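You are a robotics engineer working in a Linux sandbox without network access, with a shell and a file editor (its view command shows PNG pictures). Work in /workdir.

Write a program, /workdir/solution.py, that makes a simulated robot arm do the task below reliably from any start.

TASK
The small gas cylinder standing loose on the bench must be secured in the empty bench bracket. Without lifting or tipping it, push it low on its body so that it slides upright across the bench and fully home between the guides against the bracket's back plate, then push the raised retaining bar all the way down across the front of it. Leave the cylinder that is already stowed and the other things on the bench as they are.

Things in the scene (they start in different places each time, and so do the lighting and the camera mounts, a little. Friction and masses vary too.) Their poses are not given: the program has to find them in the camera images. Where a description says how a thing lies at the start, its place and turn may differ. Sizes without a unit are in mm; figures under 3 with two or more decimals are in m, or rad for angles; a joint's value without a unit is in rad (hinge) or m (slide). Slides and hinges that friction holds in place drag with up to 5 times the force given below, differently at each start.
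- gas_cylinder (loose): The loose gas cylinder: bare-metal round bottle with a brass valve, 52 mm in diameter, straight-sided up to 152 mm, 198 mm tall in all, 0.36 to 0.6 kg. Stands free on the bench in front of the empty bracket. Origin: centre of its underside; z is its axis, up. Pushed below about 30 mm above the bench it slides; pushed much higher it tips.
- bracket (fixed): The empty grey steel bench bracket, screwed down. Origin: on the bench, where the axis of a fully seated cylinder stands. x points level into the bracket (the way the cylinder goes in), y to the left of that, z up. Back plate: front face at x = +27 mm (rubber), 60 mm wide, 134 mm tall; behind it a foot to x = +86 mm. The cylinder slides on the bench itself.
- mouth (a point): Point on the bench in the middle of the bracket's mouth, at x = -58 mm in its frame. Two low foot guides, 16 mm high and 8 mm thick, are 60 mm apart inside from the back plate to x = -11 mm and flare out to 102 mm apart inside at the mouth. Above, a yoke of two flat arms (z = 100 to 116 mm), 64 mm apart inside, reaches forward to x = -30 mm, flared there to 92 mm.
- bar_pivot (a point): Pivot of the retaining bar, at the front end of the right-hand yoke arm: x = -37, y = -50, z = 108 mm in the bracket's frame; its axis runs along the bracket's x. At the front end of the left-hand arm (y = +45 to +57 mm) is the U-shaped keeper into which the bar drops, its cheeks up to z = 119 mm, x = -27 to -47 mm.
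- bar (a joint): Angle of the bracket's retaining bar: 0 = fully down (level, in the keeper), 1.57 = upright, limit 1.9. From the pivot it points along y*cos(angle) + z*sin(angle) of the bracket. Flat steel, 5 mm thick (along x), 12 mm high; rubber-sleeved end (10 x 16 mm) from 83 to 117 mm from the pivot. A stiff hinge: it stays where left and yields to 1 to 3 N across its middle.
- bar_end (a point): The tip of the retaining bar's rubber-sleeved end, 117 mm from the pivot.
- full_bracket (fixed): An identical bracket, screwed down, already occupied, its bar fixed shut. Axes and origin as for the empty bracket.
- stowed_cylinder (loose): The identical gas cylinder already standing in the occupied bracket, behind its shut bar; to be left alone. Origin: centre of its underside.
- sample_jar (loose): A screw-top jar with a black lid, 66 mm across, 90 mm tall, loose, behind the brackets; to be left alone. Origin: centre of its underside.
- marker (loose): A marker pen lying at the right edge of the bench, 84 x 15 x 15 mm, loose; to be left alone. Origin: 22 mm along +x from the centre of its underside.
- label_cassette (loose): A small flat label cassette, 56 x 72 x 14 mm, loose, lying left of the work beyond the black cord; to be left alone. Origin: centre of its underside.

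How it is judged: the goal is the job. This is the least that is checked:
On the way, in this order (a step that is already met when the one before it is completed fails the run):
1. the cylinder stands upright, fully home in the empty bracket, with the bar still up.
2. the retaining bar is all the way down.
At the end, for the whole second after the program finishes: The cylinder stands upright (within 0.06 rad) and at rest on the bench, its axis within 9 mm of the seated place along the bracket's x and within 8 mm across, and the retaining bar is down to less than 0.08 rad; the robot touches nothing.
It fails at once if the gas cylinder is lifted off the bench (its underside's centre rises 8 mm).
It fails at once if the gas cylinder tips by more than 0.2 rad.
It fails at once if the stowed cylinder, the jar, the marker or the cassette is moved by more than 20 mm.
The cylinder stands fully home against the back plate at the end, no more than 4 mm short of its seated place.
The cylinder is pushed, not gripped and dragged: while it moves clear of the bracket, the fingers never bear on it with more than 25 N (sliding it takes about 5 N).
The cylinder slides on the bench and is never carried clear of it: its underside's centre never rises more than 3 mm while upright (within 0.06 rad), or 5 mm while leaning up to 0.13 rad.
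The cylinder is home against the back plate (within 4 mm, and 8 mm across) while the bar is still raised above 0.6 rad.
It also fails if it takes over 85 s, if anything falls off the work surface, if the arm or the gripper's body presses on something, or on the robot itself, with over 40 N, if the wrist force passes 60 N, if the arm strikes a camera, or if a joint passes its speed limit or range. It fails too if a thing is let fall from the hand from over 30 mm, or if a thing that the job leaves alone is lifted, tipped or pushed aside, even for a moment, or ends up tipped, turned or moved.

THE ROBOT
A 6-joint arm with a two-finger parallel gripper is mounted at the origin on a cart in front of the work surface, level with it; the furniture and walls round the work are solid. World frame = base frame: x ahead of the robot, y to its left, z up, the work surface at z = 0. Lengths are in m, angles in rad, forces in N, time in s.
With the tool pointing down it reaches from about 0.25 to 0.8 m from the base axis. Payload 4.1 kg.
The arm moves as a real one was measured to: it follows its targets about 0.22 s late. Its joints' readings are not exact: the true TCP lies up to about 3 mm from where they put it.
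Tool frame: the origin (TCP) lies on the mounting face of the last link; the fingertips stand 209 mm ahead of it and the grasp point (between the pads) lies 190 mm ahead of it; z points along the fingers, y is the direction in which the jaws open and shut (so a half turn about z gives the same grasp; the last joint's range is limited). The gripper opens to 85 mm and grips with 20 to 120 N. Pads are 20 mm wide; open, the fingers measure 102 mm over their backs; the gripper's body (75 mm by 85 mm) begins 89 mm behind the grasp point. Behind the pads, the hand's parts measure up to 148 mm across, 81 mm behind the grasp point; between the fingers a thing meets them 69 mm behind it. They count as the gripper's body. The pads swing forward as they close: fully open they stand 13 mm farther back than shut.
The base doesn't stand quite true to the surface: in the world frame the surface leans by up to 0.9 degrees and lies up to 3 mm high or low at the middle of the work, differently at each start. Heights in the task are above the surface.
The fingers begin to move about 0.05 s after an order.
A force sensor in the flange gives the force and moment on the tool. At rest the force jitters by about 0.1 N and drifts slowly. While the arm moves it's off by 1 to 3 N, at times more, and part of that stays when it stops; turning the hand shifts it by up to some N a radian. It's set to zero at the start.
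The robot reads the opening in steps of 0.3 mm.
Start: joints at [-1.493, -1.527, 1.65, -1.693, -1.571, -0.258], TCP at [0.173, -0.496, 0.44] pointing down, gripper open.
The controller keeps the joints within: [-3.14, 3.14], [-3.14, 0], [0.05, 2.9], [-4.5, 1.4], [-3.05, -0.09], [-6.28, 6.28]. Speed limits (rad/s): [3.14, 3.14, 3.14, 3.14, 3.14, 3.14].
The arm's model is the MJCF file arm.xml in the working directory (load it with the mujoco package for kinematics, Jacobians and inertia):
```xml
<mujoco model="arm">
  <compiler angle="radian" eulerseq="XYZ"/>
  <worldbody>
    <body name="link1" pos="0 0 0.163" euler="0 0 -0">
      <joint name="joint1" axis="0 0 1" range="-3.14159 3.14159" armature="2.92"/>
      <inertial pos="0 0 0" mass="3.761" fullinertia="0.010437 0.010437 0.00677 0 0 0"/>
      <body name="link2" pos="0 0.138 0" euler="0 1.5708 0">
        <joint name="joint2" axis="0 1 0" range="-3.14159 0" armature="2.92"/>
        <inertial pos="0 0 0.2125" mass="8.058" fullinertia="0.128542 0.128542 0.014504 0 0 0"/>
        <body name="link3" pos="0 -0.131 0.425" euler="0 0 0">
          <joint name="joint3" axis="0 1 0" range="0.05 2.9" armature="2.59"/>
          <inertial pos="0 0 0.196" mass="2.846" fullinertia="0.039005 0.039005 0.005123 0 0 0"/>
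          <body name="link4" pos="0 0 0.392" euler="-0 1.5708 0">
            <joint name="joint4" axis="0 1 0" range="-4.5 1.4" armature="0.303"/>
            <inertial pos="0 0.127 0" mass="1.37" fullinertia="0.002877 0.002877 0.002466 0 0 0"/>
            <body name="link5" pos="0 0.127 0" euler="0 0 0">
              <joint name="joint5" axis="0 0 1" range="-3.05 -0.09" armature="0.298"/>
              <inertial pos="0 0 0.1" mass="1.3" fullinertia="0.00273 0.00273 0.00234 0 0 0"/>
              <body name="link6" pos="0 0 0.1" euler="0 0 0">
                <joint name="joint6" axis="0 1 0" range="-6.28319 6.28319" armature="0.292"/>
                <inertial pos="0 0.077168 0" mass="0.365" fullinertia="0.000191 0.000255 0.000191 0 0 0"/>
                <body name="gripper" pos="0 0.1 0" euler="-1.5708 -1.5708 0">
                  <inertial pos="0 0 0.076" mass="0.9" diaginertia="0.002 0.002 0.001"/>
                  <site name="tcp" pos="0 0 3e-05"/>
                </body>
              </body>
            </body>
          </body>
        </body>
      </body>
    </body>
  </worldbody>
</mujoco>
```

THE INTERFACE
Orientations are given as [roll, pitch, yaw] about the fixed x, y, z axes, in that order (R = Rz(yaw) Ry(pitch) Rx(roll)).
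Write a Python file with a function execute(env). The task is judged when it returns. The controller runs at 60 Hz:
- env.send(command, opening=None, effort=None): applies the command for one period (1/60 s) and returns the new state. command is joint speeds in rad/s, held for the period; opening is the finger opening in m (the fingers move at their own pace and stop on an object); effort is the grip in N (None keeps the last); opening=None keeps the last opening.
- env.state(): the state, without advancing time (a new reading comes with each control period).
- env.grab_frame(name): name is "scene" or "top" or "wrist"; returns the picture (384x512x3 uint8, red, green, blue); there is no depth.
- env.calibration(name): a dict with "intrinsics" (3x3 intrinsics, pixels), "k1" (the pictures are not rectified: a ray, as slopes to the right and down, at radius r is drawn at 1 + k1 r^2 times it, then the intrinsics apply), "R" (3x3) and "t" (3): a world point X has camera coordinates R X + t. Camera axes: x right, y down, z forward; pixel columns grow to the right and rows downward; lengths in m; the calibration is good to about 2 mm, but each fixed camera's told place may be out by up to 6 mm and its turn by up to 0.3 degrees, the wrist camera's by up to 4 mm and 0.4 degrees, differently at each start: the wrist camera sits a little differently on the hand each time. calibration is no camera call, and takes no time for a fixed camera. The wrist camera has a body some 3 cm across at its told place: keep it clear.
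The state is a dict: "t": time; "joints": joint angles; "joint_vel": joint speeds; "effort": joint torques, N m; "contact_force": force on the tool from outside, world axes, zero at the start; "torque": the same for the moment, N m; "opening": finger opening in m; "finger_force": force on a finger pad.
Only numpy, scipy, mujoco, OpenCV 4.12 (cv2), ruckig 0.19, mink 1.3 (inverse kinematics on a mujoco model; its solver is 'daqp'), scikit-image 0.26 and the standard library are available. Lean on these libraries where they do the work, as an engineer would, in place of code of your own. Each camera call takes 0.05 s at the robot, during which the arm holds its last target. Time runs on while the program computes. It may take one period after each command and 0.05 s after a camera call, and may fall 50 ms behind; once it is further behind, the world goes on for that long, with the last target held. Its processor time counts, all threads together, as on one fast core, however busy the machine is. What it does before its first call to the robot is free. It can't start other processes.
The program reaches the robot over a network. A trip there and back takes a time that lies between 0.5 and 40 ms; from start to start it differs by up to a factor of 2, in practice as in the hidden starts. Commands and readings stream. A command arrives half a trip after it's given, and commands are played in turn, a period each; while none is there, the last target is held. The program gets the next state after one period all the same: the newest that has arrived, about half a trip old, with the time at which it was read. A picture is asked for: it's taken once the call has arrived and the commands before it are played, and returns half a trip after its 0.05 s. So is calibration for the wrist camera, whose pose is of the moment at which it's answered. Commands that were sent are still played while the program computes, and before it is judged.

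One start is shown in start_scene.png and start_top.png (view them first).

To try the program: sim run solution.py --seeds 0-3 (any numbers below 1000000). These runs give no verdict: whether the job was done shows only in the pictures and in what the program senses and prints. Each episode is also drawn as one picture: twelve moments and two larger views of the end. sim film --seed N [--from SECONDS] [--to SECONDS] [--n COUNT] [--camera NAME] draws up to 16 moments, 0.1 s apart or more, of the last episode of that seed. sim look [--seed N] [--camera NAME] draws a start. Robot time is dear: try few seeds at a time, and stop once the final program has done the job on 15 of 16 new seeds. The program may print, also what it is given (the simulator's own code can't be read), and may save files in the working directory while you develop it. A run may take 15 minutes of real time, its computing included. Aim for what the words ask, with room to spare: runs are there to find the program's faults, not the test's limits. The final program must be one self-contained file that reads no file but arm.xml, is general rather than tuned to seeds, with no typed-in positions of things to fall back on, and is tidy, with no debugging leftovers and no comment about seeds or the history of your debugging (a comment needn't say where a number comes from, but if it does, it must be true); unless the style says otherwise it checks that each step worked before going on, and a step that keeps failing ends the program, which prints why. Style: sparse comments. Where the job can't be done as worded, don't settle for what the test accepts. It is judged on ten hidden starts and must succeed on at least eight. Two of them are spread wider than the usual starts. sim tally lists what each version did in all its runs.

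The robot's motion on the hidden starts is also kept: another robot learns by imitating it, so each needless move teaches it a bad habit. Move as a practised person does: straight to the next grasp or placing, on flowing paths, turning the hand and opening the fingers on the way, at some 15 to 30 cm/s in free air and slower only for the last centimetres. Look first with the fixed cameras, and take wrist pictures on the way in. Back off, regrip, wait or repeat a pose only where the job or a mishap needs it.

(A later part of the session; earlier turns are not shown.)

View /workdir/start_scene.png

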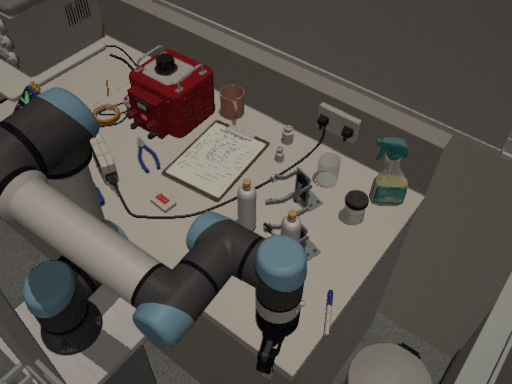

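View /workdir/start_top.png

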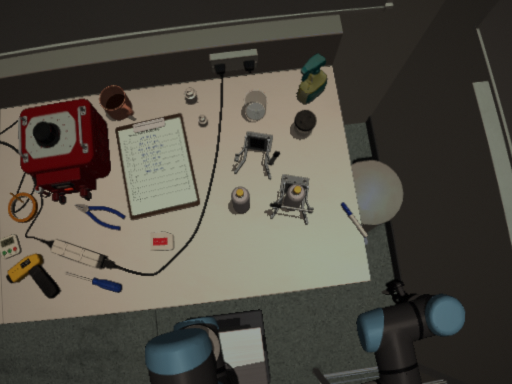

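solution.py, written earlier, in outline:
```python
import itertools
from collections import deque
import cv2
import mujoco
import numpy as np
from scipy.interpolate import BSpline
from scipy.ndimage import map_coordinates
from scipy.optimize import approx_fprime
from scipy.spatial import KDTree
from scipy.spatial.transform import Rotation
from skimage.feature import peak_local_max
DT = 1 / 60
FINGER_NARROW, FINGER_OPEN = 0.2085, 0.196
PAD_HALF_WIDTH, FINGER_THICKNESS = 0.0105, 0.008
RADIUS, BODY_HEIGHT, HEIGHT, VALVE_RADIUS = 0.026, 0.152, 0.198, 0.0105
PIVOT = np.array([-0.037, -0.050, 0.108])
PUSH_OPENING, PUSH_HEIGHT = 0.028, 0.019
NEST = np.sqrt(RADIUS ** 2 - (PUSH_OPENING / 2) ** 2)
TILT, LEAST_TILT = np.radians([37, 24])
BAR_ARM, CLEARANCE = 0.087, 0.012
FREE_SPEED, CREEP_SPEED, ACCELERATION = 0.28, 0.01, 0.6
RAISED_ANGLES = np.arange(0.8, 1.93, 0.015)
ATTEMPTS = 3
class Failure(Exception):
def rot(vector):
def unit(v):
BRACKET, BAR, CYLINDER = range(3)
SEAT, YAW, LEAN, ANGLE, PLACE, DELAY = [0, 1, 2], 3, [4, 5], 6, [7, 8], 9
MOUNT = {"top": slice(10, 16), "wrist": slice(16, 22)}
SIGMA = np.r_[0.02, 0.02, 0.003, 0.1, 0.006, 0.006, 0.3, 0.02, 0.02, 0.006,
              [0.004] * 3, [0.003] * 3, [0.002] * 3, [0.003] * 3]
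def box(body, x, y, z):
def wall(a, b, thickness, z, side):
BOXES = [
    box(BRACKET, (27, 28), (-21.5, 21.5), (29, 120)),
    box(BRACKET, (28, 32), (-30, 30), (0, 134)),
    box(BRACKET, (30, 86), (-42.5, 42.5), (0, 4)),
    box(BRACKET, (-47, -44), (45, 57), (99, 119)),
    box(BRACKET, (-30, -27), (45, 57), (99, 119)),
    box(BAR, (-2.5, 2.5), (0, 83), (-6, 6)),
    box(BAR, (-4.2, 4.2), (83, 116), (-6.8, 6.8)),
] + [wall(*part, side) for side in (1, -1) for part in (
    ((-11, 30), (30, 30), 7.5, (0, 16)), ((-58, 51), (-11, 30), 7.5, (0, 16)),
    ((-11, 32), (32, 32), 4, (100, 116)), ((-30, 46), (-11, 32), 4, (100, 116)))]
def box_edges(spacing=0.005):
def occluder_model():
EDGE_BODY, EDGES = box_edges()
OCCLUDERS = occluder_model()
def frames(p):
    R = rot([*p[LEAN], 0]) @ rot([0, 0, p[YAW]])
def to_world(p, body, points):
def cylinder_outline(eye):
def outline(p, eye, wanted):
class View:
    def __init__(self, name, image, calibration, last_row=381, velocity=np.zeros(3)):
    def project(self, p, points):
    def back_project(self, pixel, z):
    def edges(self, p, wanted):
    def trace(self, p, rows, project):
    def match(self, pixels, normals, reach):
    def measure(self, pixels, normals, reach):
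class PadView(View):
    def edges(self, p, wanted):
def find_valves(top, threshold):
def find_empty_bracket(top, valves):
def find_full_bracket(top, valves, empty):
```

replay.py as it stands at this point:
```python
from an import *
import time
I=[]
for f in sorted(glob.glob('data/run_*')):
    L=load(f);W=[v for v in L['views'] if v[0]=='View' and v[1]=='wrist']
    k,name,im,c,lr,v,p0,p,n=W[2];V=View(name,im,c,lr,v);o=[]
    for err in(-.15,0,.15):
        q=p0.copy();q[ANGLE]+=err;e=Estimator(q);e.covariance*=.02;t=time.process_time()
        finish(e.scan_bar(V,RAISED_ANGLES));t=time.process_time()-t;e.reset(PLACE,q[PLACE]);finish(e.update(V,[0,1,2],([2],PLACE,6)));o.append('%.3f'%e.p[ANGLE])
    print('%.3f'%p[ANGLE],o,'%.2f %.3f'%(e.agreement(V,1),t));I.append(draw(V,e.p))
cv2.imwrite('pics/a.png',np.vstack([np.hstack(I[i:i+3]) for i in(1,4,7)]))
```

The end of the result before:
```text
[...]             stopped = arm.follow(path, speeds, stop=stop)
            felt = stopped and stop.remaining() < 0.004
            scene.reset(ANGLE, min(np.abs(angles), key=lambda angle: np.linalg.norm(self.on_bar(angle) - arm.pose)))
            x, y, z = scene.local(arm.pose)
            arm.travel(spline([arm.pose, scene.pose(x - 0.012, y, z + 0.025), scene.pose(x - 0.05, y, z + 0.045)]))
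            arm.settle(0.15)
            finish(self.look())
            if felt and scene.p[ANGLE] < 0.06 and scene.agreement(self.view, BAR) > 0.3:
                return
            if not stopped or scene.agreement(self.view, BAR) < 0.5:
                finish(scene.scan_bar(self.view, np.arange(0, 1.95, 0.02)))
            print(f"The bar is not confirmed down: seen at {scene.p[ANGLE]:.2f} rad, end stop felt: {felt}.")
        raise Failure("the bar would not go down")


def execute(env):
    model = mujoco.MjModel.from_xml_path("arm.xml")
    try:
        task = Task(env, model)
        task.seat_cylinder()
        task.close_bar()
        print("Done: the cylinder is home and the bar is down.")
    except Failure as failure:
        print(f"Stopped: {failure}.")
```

```bash
cd /workdir; python an.py 1 3 | sed -n '/close_bar/,$p'
```

```text
   close_bar None t 12.5 tip [-73.1  29.2 165.4] tilt 37 Fmin [-14.   -3.   -2.7] Fmax [ 2.3  2.3 14.3] zmin 123.8
      7.67 [-64.3 -30.8 198.6] [-0.   0.4 -0.2] 0.0 0.0
      7.72 [-63.4 -36.  204.6] [-0.5 -0.3 -1.2] 0.0 0.0
      7.77 [-62.  -41.1 209. ] [-2.3 -0.9 -0.6] 0.0 0.0
      7.82 [-59.5 -45.1 212.1] [-1.9 -1.2 -0. ] 0.0 0.0
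      7.87 [-55.6 -48.1 214.2] [-1.9 -1.4 -0.5] 0.0 0.0
      7.92 [-50.8 -50.  215.5] [-0.8 -1.2 -0.5] 0.0 0.0
      7.97 [-45.5 -50.9 216.3] [-0.4 -1.2 -0.3] 0.0 0.0
      8.02 [-40.4 -51.1 216.6] [-0.1 -0.7 -0. ] 0.0 0.0
      8.07 [-36.1 -50.7 216.6] [-1.  -0.2  0.3] 0.0 0.0
      8.12 [-32.7 -49.6 216.4] [ 0.  -0.4  0.2] 0.0 0.0
      8.17 [-30.4 -47.7 215.8] [ 0.3 -1.4 -0.6] 0.0 0.0
      8.22 [-28.9 -45.1 214.8] [-0.4 -1.2 -0.5] 0.0 0.0
      8.27 [-28.1 -41.6 213.2] [-0.8 -1.  -0.7] 0.0 0.0
      8.32 [-27.7 -37.7 211. ] [-2.  -2.8  3.9] -0.0 1.9
      8.37 [-27.7 -33.2 207.9] [-1.8 -2.9  4.2] -0.0 1.8
      8.42 [-27.9 -28.2 204.4] [-0.4 -2.6  4.1] -0.0 1.8
      8.47 [-28.2 -22.9 200.4] [ 0.2 -2.4  4.4] -0.0 1.9
      8.52 [-28.5 -17.3 196.2] [-1.4 -2.3  4.7] -0.0 1.9
      8.57 [-28.6 -11.6 191.9] [-1.2 -1.3  3.9] -0.0 1.9
      8.62 [-28.8  -6.  187.3] [-1.9 -1.3  3.6] -0.0 1.9
      8.67 [-28.9  -0.5 182.2] [-1.6  0.7  4.7] -0.0 1.9
      8.72 [-28.9   4.7 176.9] [-1.4  0.4  3.4] -0.0 1.9
      8.77 [-28.9   9.4 171.3] [-1.8  0.7  3.7] 0.0 1.9
      8.82 [-29.   13.6 165.5] [-1.   0.5  4. ] 0.0 1.8
      8.87 [-29.   17.2 159.9] [-1.5  1.1  4.2] 0.0 1.7
      8.92 [-29.2  19.9 154.9] [-0.6  2.1 -0.1] 0.0 1.4
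      8.97 [-29.5  20.1 153.9] [-0.8  0.5 -2.2] 0.0 0.2
      9.02 [-29.7  19.  156.1] [-0.7 -0.8 -1.3] 0.0 0.0
      9.07 [-30.1  17.8 159.5] [ 0.2 -0.6 -1.3] 0.0 0.0
      9.12 [-31.2  16.8 163.3] [ 0.2 -0.4 -0.8] 0.0 0.0
      9.17 [-33.   16.2 167.5] [ 1.  -1.3 -1.9] 0.0 0.0
      9.22 [-35.8  15.7 172.1] [ 0.8 -0.1 -2.7] 0.0 0.0
      9.27 [-39.8  15.4 177.2] [ 0.7 -0.4 -2. ] 0.0 0.0
      9.32 [-44.7  15.2 182.7] [ 0.1 -0.7 -0.9] 0.0 0.0
      9.37 [-50.2  15.1 188.1] [-0.4  0.2 -0.5] 0.0 0.0
      9.42 [-55.9  15.1 193. ] [-0.9 -0.3 -0.4] 0.0 0.0
      9.47 [-61.4  15.  197.3] [-0.1  0.2 -0.7] 0.0 0.0
      9.52 [-66.2  15.  200.8] [-0.6 -1.3 -1.1] 0.0 0.0
      9.57 [-70.2  15.  203.4] [-0.  -0.2 -0.7] 0.0 0.0
      9.68 [-75.6  15.  206.9] [0.4 0.4 0.2] 0.0 0.0
      9.73 [-76.8  15.  207.5] [0.2 0.  0. ] 0.0 0.0
      9.78 [-77.6  15.  208. ] [-0.2  0.1  0.2] 0.0 0.0
      9.83 [-78.  15. 208.] [0.  0.3 0.3] 0.0 0.0
      9.88 [-78.2  15.1 207.5] [-0.1  0.4  0.1] 0.0 0.0
      9.93 [-78.   15.2 206. ] [-0.  -0.4  0.2] 0.0 0.0
      9.98 [-77.4  15.3 203.6] [-0.4 -0.1  1.1] 0.0 0.0
      10.03 [-76.4  15.6 200. ] [-1.1  0.7  1.6] 0.0 0.0
      10.08 [-74.9  15.9 195.4] [-0.4  0.   0.7] 0.0 0.0
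      10.13 [-72.8  16.3 190.1] [ 0.1 -0.4  0.5] 0.0 0.0
      10.18 [-70.1  16.6 184.6] [-0.6 -0.9 -0.2] 0.0 0.0
      10.23 [-66.9  16.9 179.3] [-0.5 -0.9  0.2] 0.0 0.0
      10.28 [-63.3  17.2 174.8] [-0.1  0.1 -0.4] 0.0 0.0
      10.33 [-59.2  17.4 171.4] [ 0.   0.2 -0.6] 0.0 0.0
      10.38 [-54.5  17.7 169. ] [-1.1  0.3  0.2] 0.0 0.0
      10.43 [-49.3  17.9 167.2] [-0.4 -0.2  0.5] 0.0 0.0
      10.48 [-44.3  18.1 165.5] [-0.5 -0.1 -0.2] 0.0 0.0
      10.53 [-40.   18.5 163.8] [ 0.1  0.5 -0.1] 0.0 0.0
      10.58 [-36.7  19.  161.8] [0.8 0.1 0.3] 0.0 0.0
      10.63 [-34.4  19.7 159.4] [ 0.3  0.2 -0.5] 0.0 0.0
      10.68 [-32.8  20.6 156.4] [0.1 0.8 0.1] 0.0 0.0
      10.73 [-31.7  21.7 152.9] [-1.1 -0.2  2.1] -0.0 1.5
      10.78 [-30.9  22.9 149.4] [-4.   0.5  4.1] -0.0 2.5
      10.83 [-30.6  24.2 145.8] [-5.3  0.4  4.3] 0.0 3.0
      10.88 [-30.4  25.3 142.4] [-6.6  1.1  4.1] 0.0 3.2
      10.93 [-30.3  26.2 139.3] [-6.6  1.7  3.9] 0.0 3.4
      10.98 [-30.3  26.9 136.8] [-6.7  2.2  3.8] 0.0 3.4
      11.03 [-30.2  27.4 134.6] [-7.   1.6  3.8] 0.0 3.5
      11.08 [-30.2  27.8 132.8] [-7.1  1.7  4.1] 0.0 3.5
      11.13 [-30.2  28.1 131.4] [-7.4  1.9  3.8] 0.0 3.5
      11.18 [-30.2  28.3 130.2] [-7.1  1.7  3.7] 0.0 3.5
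      11.23 [-30.2  28.4 129.2] [-7.5  1.5  3.8] 0.0 3.5
      11.28 [-30.2  28.6 128.4] [-7.9  1.7  4.3] 0.0 3.5
      11.33 [-30.2  28.6 127.7] [-7.6  1.2  3.6] 0.0 3.5
      11.38 [-30.2  28.7 127.1] [-7.2  1.   3.6] 0.0 3.5
      11.43 [-30.2  28.8 126.5] [-7.6  1.7  4. ] 0.0 3.5
      11.48 [-30.2  28.9 125.9] [-7.4  1.3  3.8] 0.0 3.5
      11.53 [-30.2  28.9 125.4] [-7.1  1.2  3.5] 0.0 3.5
      11.58 [-30.2  29.  124.9] [-7.6  1.3  4.5] 0.0 4.3
      11.63 [-30.1  29.  124.5] [-9.7  1.3  6.9] 0.0 5.6
      11.68 [-30.   29.1 124.3] [-10.9   0.9   9.2] -0.0 6.9
      11.73 [-29.9  29.1 124.1] [-12.4   1.1  11.7] -0.0 8.3
      11.78 [-29.8  29.2 123.8] [-13.7   1.   14.3] -0.0 9.7
      11.83 [-29.8  29.2 123.8] [-11.8   0.6  11.8] -0.0 8.3
      11.88 [-30.1  29.2 124.1] [-6.7  0.4  6.1] -0.0 5.1
      11.93 [-30.7  29.2 124.9] [-0.3  0.5  0.4] -0.0 0.6
      11.98 [-31.6  29.1 126.6] [0.1 0.4 0.3] 0.0 0.0
      12.03 [-33.2  29.  129.1] [ 0.9  0.2 -0.5] 0.0 0.0
      12.08 [-35.8  29.  132.7] [ 0.6  0.9 -0.8] 0.0 0.0
      12.13 [-39.3  29.  137.1] [ 1.   0.8 -1.6] 0.0 0.0
      12.18 [-43.9  29.1 142.1] [1.3 1.1 0. ] 0.0 0.0
      12.23 [-49.3  29.1 147.2] [2.3 0.3 0.4] 0.0 0.0
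      12.28 [-55.   29.1 152.2] [ 0.4 -0.3  1. ] 0.0 0.0
      12.33 [-60.6  29.2 156.7] [0.5 0.7 0.7] 0.0 0.0
      12.38 [-65.6  29.2 160.4] [-0.8  0.3  0.8] 0.0 0.0
      12.43 [-69.9  29.2 163.2] [-0.5  0.3  0.4] 0.0 0.0
```

```bash
cd /workdir; sim run solution.py --seeds 100-107 | grep -v drawn; cat > ends.py <<'E'
import sys,glob,cv2,numpy as np
T=[]
for s in range(int(sys.argv[1]),int(sys.argv[2])+1):
    im=cv2.imread(sorted(glob.glob(f'pics/film_*_{s}.png'))[-1])[675:]
    t=np.hstack([im[40:320,130:510],im[100:380,780:1060]]);cv2.putText(t,str(s),(4,22),0,.8,(0,0,255),2);T.append(t)
cv2.imwrite('pics/a.png',cv2.resize(np.vstack([np.hstack(T[i:i+2]) for i in range(0,len(T),2)]),None,fx=1.4,fy=1.4,interpolation=cv2.INTER_CUBIC))
E
python ends.py 100 107
```

View /workdir/pics/a.png

```text
seed 100: ran (12.23 s, 0.21 s of it while the program computed)
  peaks (forces smoothed over 0.04 s; joint_speed as a share of its limit): {'wrist_N': 12.54, 'joint_speed': 0.38}
  printed:
    Done: the cylinder is home and the bar is down.
seed 101: ran (12.52 s, 0.21 s of it while the program computed)
  peaks (forces smoothed over 0.04 s; joint_speed as a share of its limit): {'wrist_N': 18.0, 'joint_speed': 0.37}
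  printed:
    Done: the cylinder is home and the bar is down.
seed 102: ran (12.52 s, 0.2 s of it while the program computed)
  peaks (forces smoothed over 0.04 s; joint_speed as a share of its limit): {'wrist_N': 19.56, 'joint_speed': 0.38}
  printed:
    Done: the cylinder is home and the bar is down.
seed 103: ran (11.57 s, 0.22 s of it while the program computed)
  peaks (forces smoothed over 0.04 s; joint_speed as a share of its limit): {'wrist_N': 15.44, 'joint_speed': 0.36}
  printed:
    Done: the cylinder is home and the bar is down.
seed 104: ran (12.84 s, 0.22 s of it while the program computed)
  peaks (forces smoothed over 0.04 s; joint_speed as a share of its limit): {'wrist_N': 14.98, 'joint_speed': 0.38}
  printed:
    Done: the cylinder is home and the bar is down.
seed 105: ran (12.23 s, 0.2 s of it while the program computed)
  peaks (forces smoothed over 0.04 s; joint_speed as a share of its limit): {'wrist_N': 14.72, 'joint_speed': 0.38}
  printed:
    Done: the cylinder is home and the bar is down.
seed 106: ran (11.83 s, 0.23 s of it while the program computed)
  peaks (forces smoothed over 0.04 s; joint_speed as a share of its limit): {'wrist_N': 13.66, 'joint_speed': 0.37}
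  printed:
    Done: the cylinder is home and the bar is down.
seed 107: ran (12.44 s, 0.2 s of it while the program computed)
  peaks (forces smoothed over 0.04 s; joint_speed as a share of its limit): {'wrist_N': 13.93, 'joint_speed': 0.35}
  printed:
    Done: the cylinder is home and the bar is down.
8 run
```

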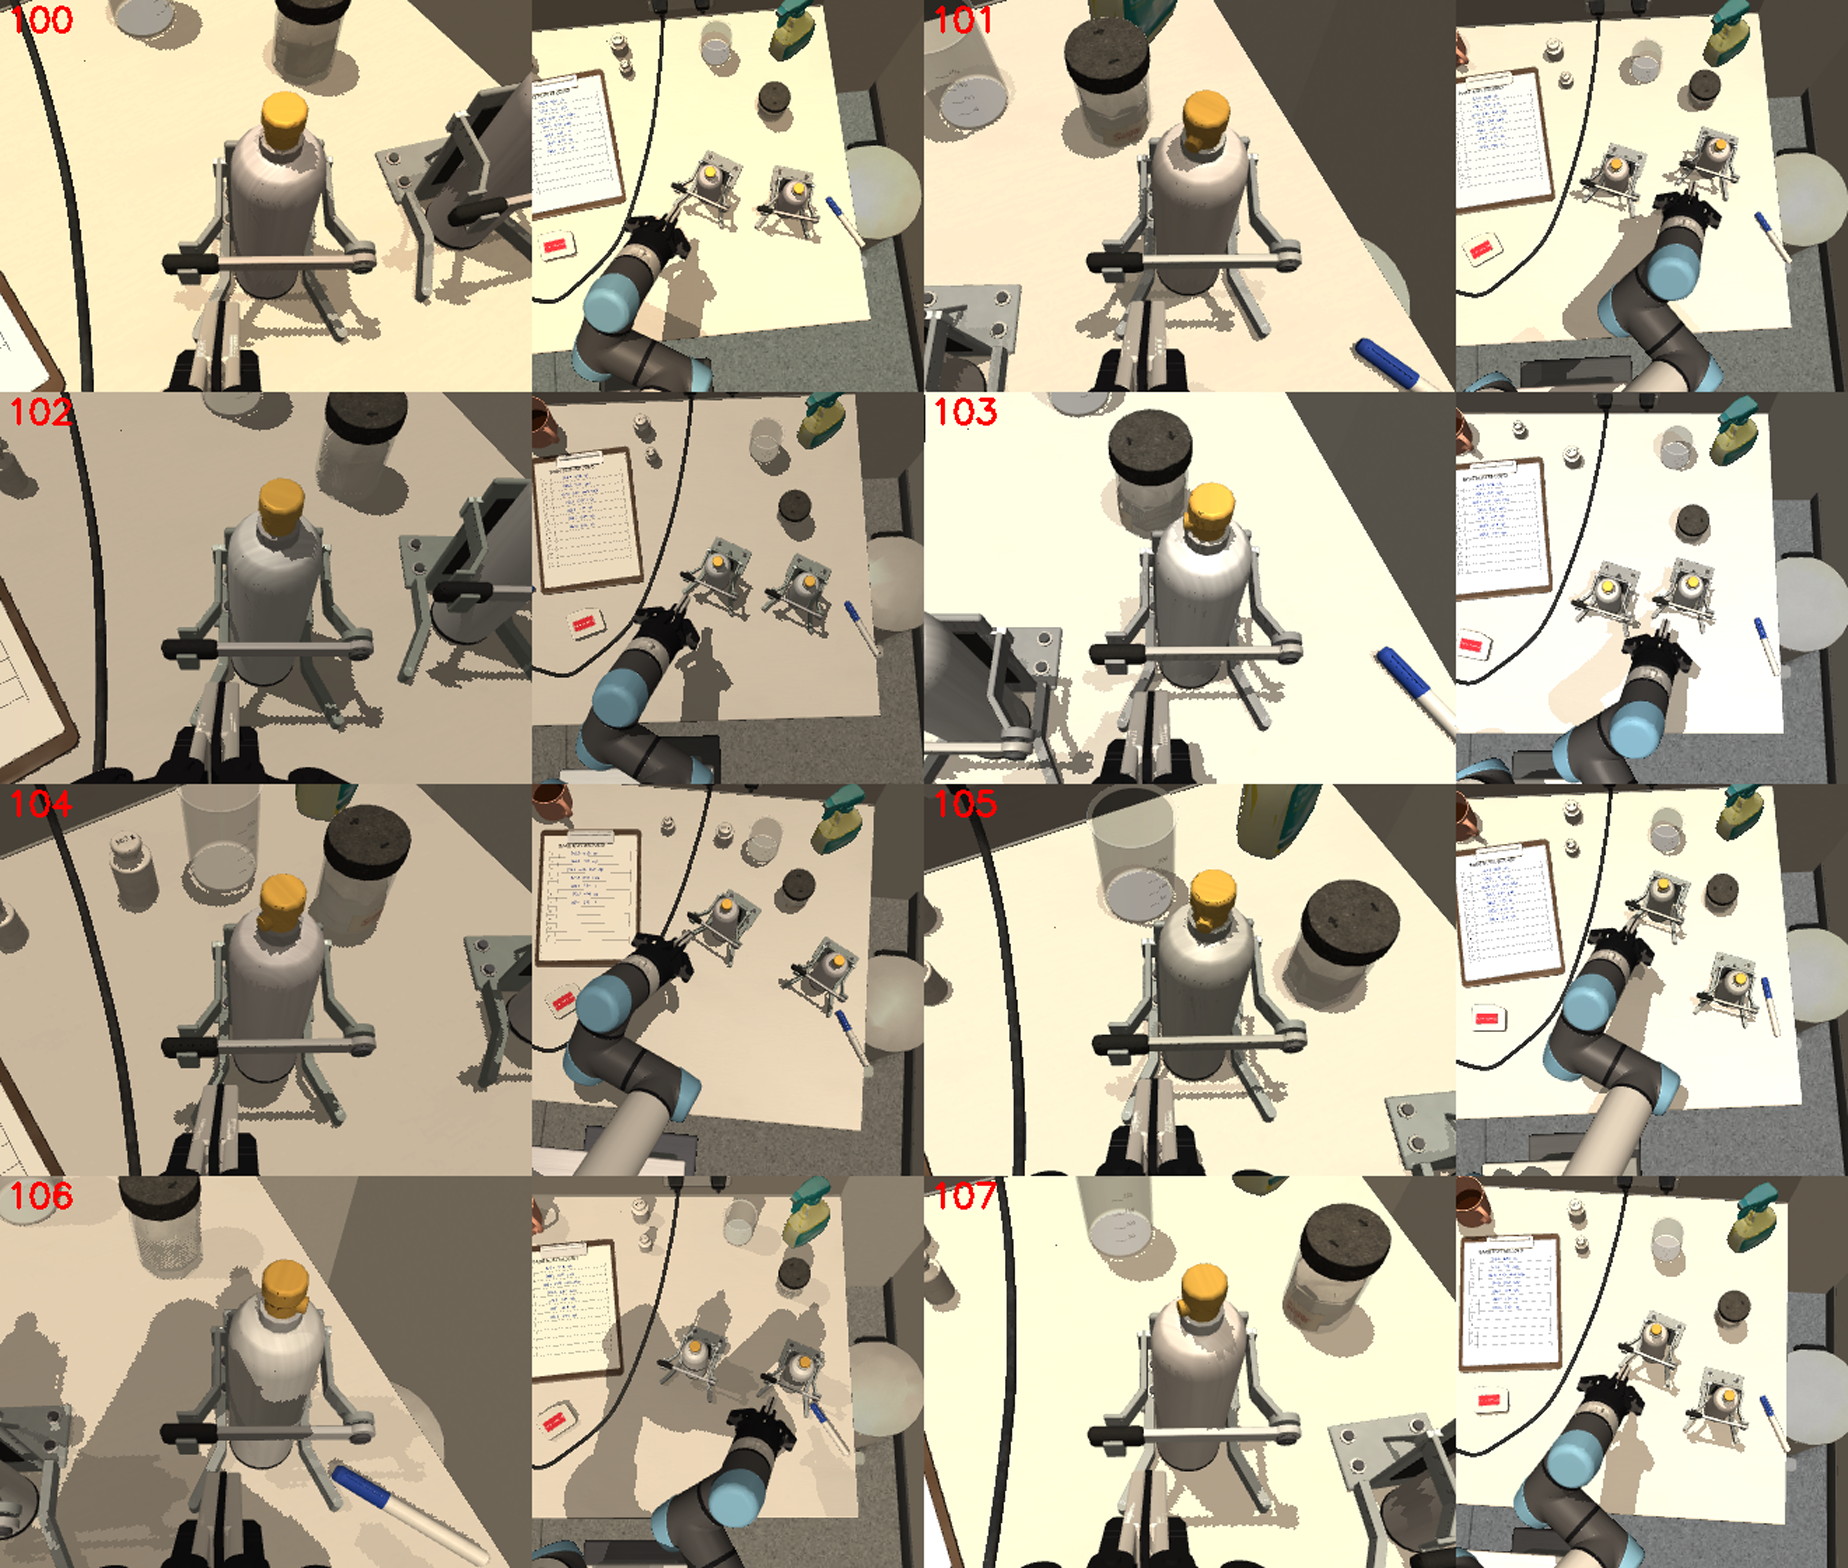

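```bash
cd /workdir; sim run solution.py --seeds 108-115 | grep -v drawn;  python ends.py 108 115; sim film --seed 102 --from 3.2 --to 10.7 --n 16 --camera wrist
```

View /workdir/pics/a.png

```text
seed 108: ran (12.37 s, 0.21 s of it while the program computed)
  peaks (forces smoothed over 0.04 s; joint_speed as a share of its limit): {'wrist_N': 16.01, 'joint_speed': 0.36}
  printed:
    Done: the cylinder is home and the bar is down.
seed 109: ran (12.22 s, 0.24 s of it while the program computed)
  peaks (forces smoothed over 0.04 s; joint_speed as a share of its limit): {'wrist_N': 17.18, 'joint_speed': 0.35}
  printed:
    Done: the cylinder is home and the bar is down.
seed 110: ran (12.27 s, 0.26 s of it while the program computed)
  peaks (forces smoothed over 0.04 s; joint_speed as a share of its limit): {'wrist_N': 16.01, 'joint_speed': 0.37}
  printed:
    Done: the cylinder is home and the bar is down.
seed 111: ran (12.18 s, 0.22 s of it while the program computed)
  peaks (forces smoothed over 0.04 s; joint_speed as a share of its limit): {'wrist_N': 14.49, 'joint_speed': 0.34}
  printed:
    Done: the cylinder is home and the bar is down.
seed 112: ran (12.03 s, 0.17 s of it while the program computed)
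  peaks (forces smoothed over 0.04 s; joint_speed as a share of its limit): {'wrist_N': 15.11, 'joint_speed': 0.4}
  printed:
    Done: the cylinder is home and the bar is down.
seed 113: ran (12.56 s, 0.25 s of it while the program computed)
  peaks (forces smoothed over 0.04 s; joint_speed as a share of its limit): {'wrist_N': 12.33, 'joint_speed': 0.39}
  printed:
    Done: the cylinder is home and the bar is down.
seed 114: ran (12.02 s, 0.26 s of it while the program computed)
  peaks (forces smoothed over 0.04 s; joint_speed as a share of its limit): {'wrist_N': 14.58, 'joint_speed': 0.45}
  printed:
    Done: the cylinder is home and the bar is down.
seed 115: ran (12.22 s, 0.22 s of it while the program computed)
  peaks (forces smoothed over 0.04 s; joint_speed as a share of its limit): {'wrist_N': 17.19, 'joint_speed': 0.35}
  printed:
    Done: the cylinder is home and the bar is down.
8 run
picture: /workdir/pics/part_1_102.png
```

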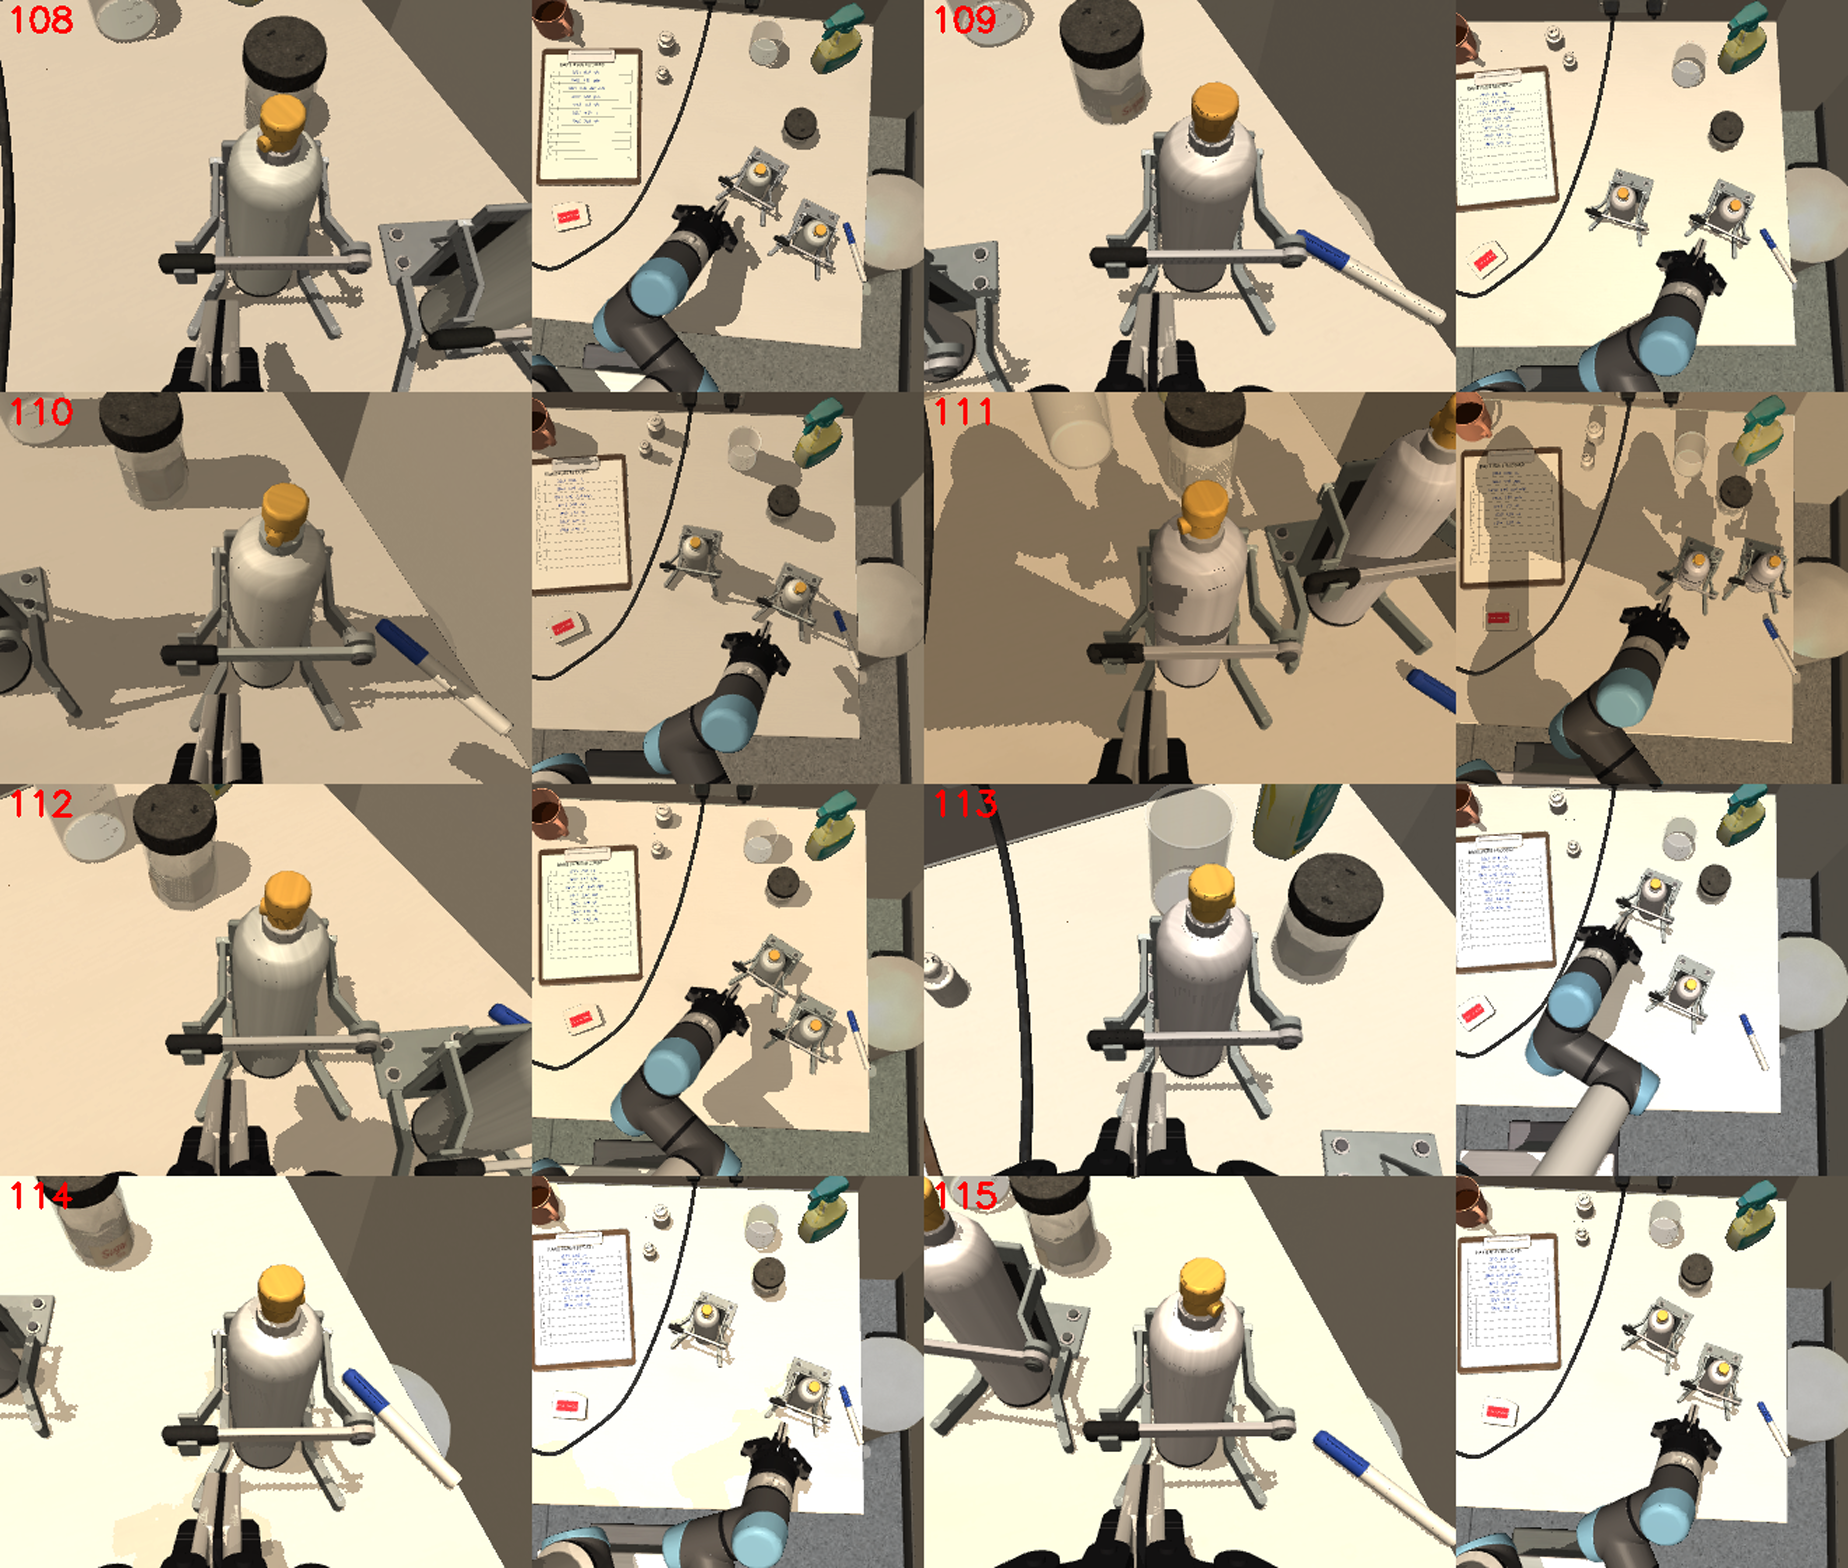

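```bash
cd /workdir; cat > links.py <<'E'
from solution import *
import pickle,glob
D=pickle.load(open(sorted(glob.glob('data/start_*'))[0],'rb'))
class E:
    def state(s):return D['state']
    def calibration(s,n):return D[n][1]
    def grab_frame(s,n):return D[n][0]
k=Task(E(),mujoco.MjModel.from_xml_path('arm.xml'));a=k.arm;d=a.data
for seat in((.68,-.22),(.6,-.2)):
  for yaw in(-.1,-.35,-.65):
    k.scene.p[:2]=seat;k.scene.p[YAW]=yaw;k.scene.p[PLACE]=-.15,-.02
    P=np.r_[k.push_path(k.behind_cylinder(.03,k.entry_tilt())),k.exit_path(k.pushing(0,0))][::5];q=a.solve(P[0],a.target,30);o=[]
    S=[]
    for p in P:
        q=a.solve(p,q,4);a.flange(q);X=d.xpos;y4=d.xmat[4].reshape(3,3)[:,1]
        for A,B in((X[3],X[4]),(X[4]-.04*y4,X[5]),(X[5],X[6]),(X[6],X[7])): S+=list(A+np.linspace(0,1,12)[:,None]*(B-A))
    for nb in((-.1,-.13),(-.15,-.13),(-.19,-.14)):
        c=k.scene.pose(*nb,0)[:3]+np.linspace(0,.175,30)[:,None]*[0,0,1];o.append(KDTree(c).query(S)[0].min()-.026-.05)
    print(seat,yaw,np.round(np.array(o)*1e3))
E
python links.py; sim film --seed 113 --from 0 --to 11 --n 12 --camera scene; sim tally; grep -n '#' solution.py; python -m pyflakes solution.py 2>/dev/null
```

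View /workdir/pics/part_1_102.png

```text
(0.68, -0.22) -0.1 [62. 54. 59.]
(0.68, -0.22) -0.35 [62. 54. 53.]
(0.68, -0.22) -0.65 [62. 35. -4.]
(0.6, -0.2) -0.1 [62. 54. 58.]
(0.6, -0.2) -0.35 [62. 54. 54.]
(0.6, -0.2) -0.65 [62. 40.  1.]
picture: /workdir/pics/part_2_113.png
version 1, grab.py: 1 runs, on seeds 0; peak wrist force 0 N, highest fall 0 mm, largest shift of a thing to be left alone 0 mm
version 2, grab.py: 11 runs, on seeds 1-11; peak wrist force 0 N, highest fall 0 mm, largest shift of a thing to be left alone 0 mm
version 3, explore.py: 1 runs, on seeds 3; peak wrist force 1 N, highest fall 0 mm, largest shift of a thing to be left alone 0 mm
version 4, dev.py: 5 runs, on seeds 1,3,6,9-10; peak wrist force 18 N, highest fall 0 mm, largest shift of a thing to be left alone 0 mm
version 5, dev.py: 4 runs, on seeds 5,7-8,11; peak wrist force 17 N, highest fall 0 mm, largest shift of a thing to be left alone 0 mm
version 6, fault.py: 1 runs, on seeds 0; peak wrist force 16 N, highest fall 0 mm, largest shift of a thing to be left alone 0 mm
version 7, fault.py: 1 runs, on seeds 2; peak wrist force 18 N, highest fall 0 mm, largest shift of a thing to be left alone 0 mm
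version 8, solution.py as it stands: 16 runs, on seeds 100-115; peak wrist force 20 N, highest fall 0 mm, largest shift of a thing to be left alone 0 mm
44:# ---------------------------------------------------------------- scene model
48:# Layout of the estimate. PLACE is the cylinder in the bracket's frame, DELAY the timing error of a picture.
159:# ---------------------------------------------------------------- vision
350:# ---------------------------------------------------------------- motion
352:# A hand pose is x, y, z of the middle of the fingertips' leading edges, then yaw and forward tilt.
356:# Spheres round the hand at the pushing opening: distance behind the fingertips, sideways offset, radius.
501:# ---------------------------------------------------------------- the job
567:        # A raised bar is met near its end, which keeps the fingers above the stowed cylinder's valve.
```

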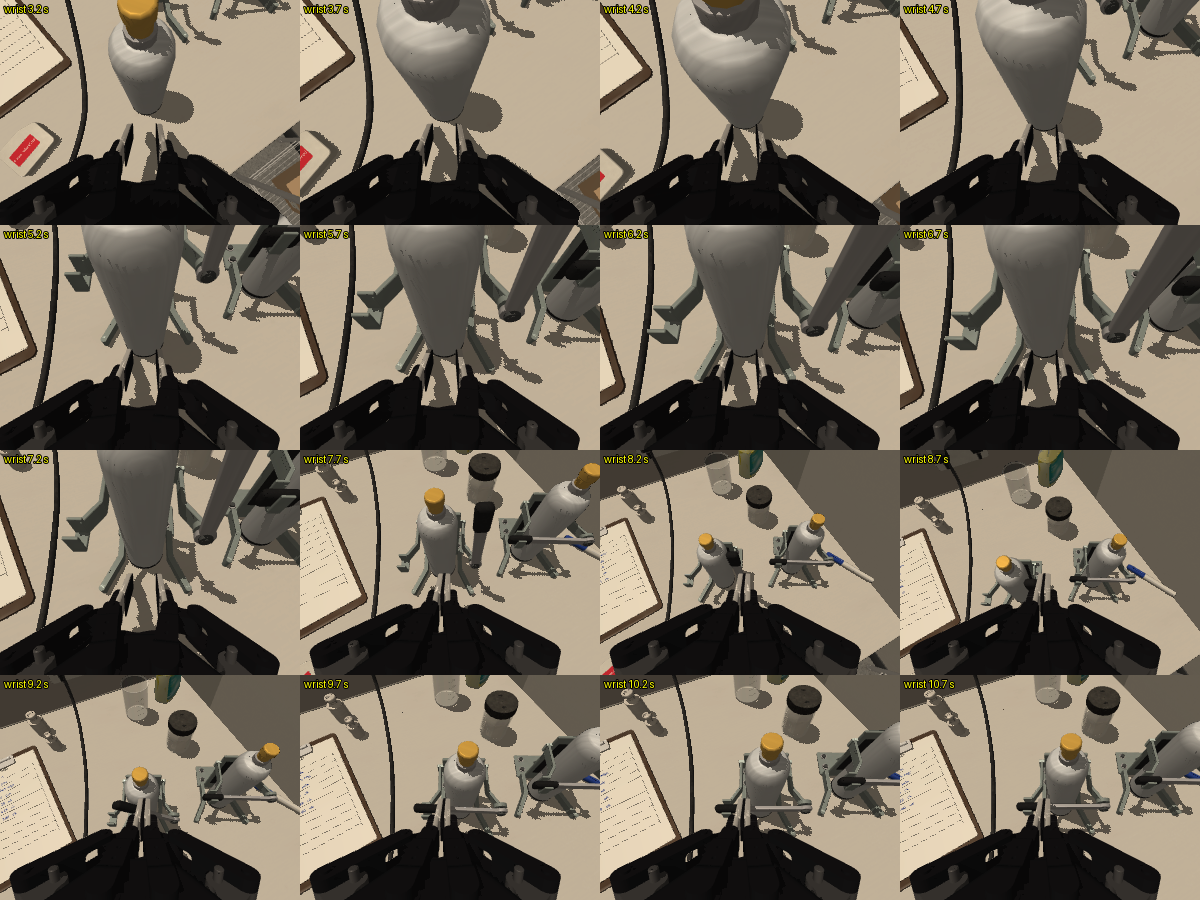

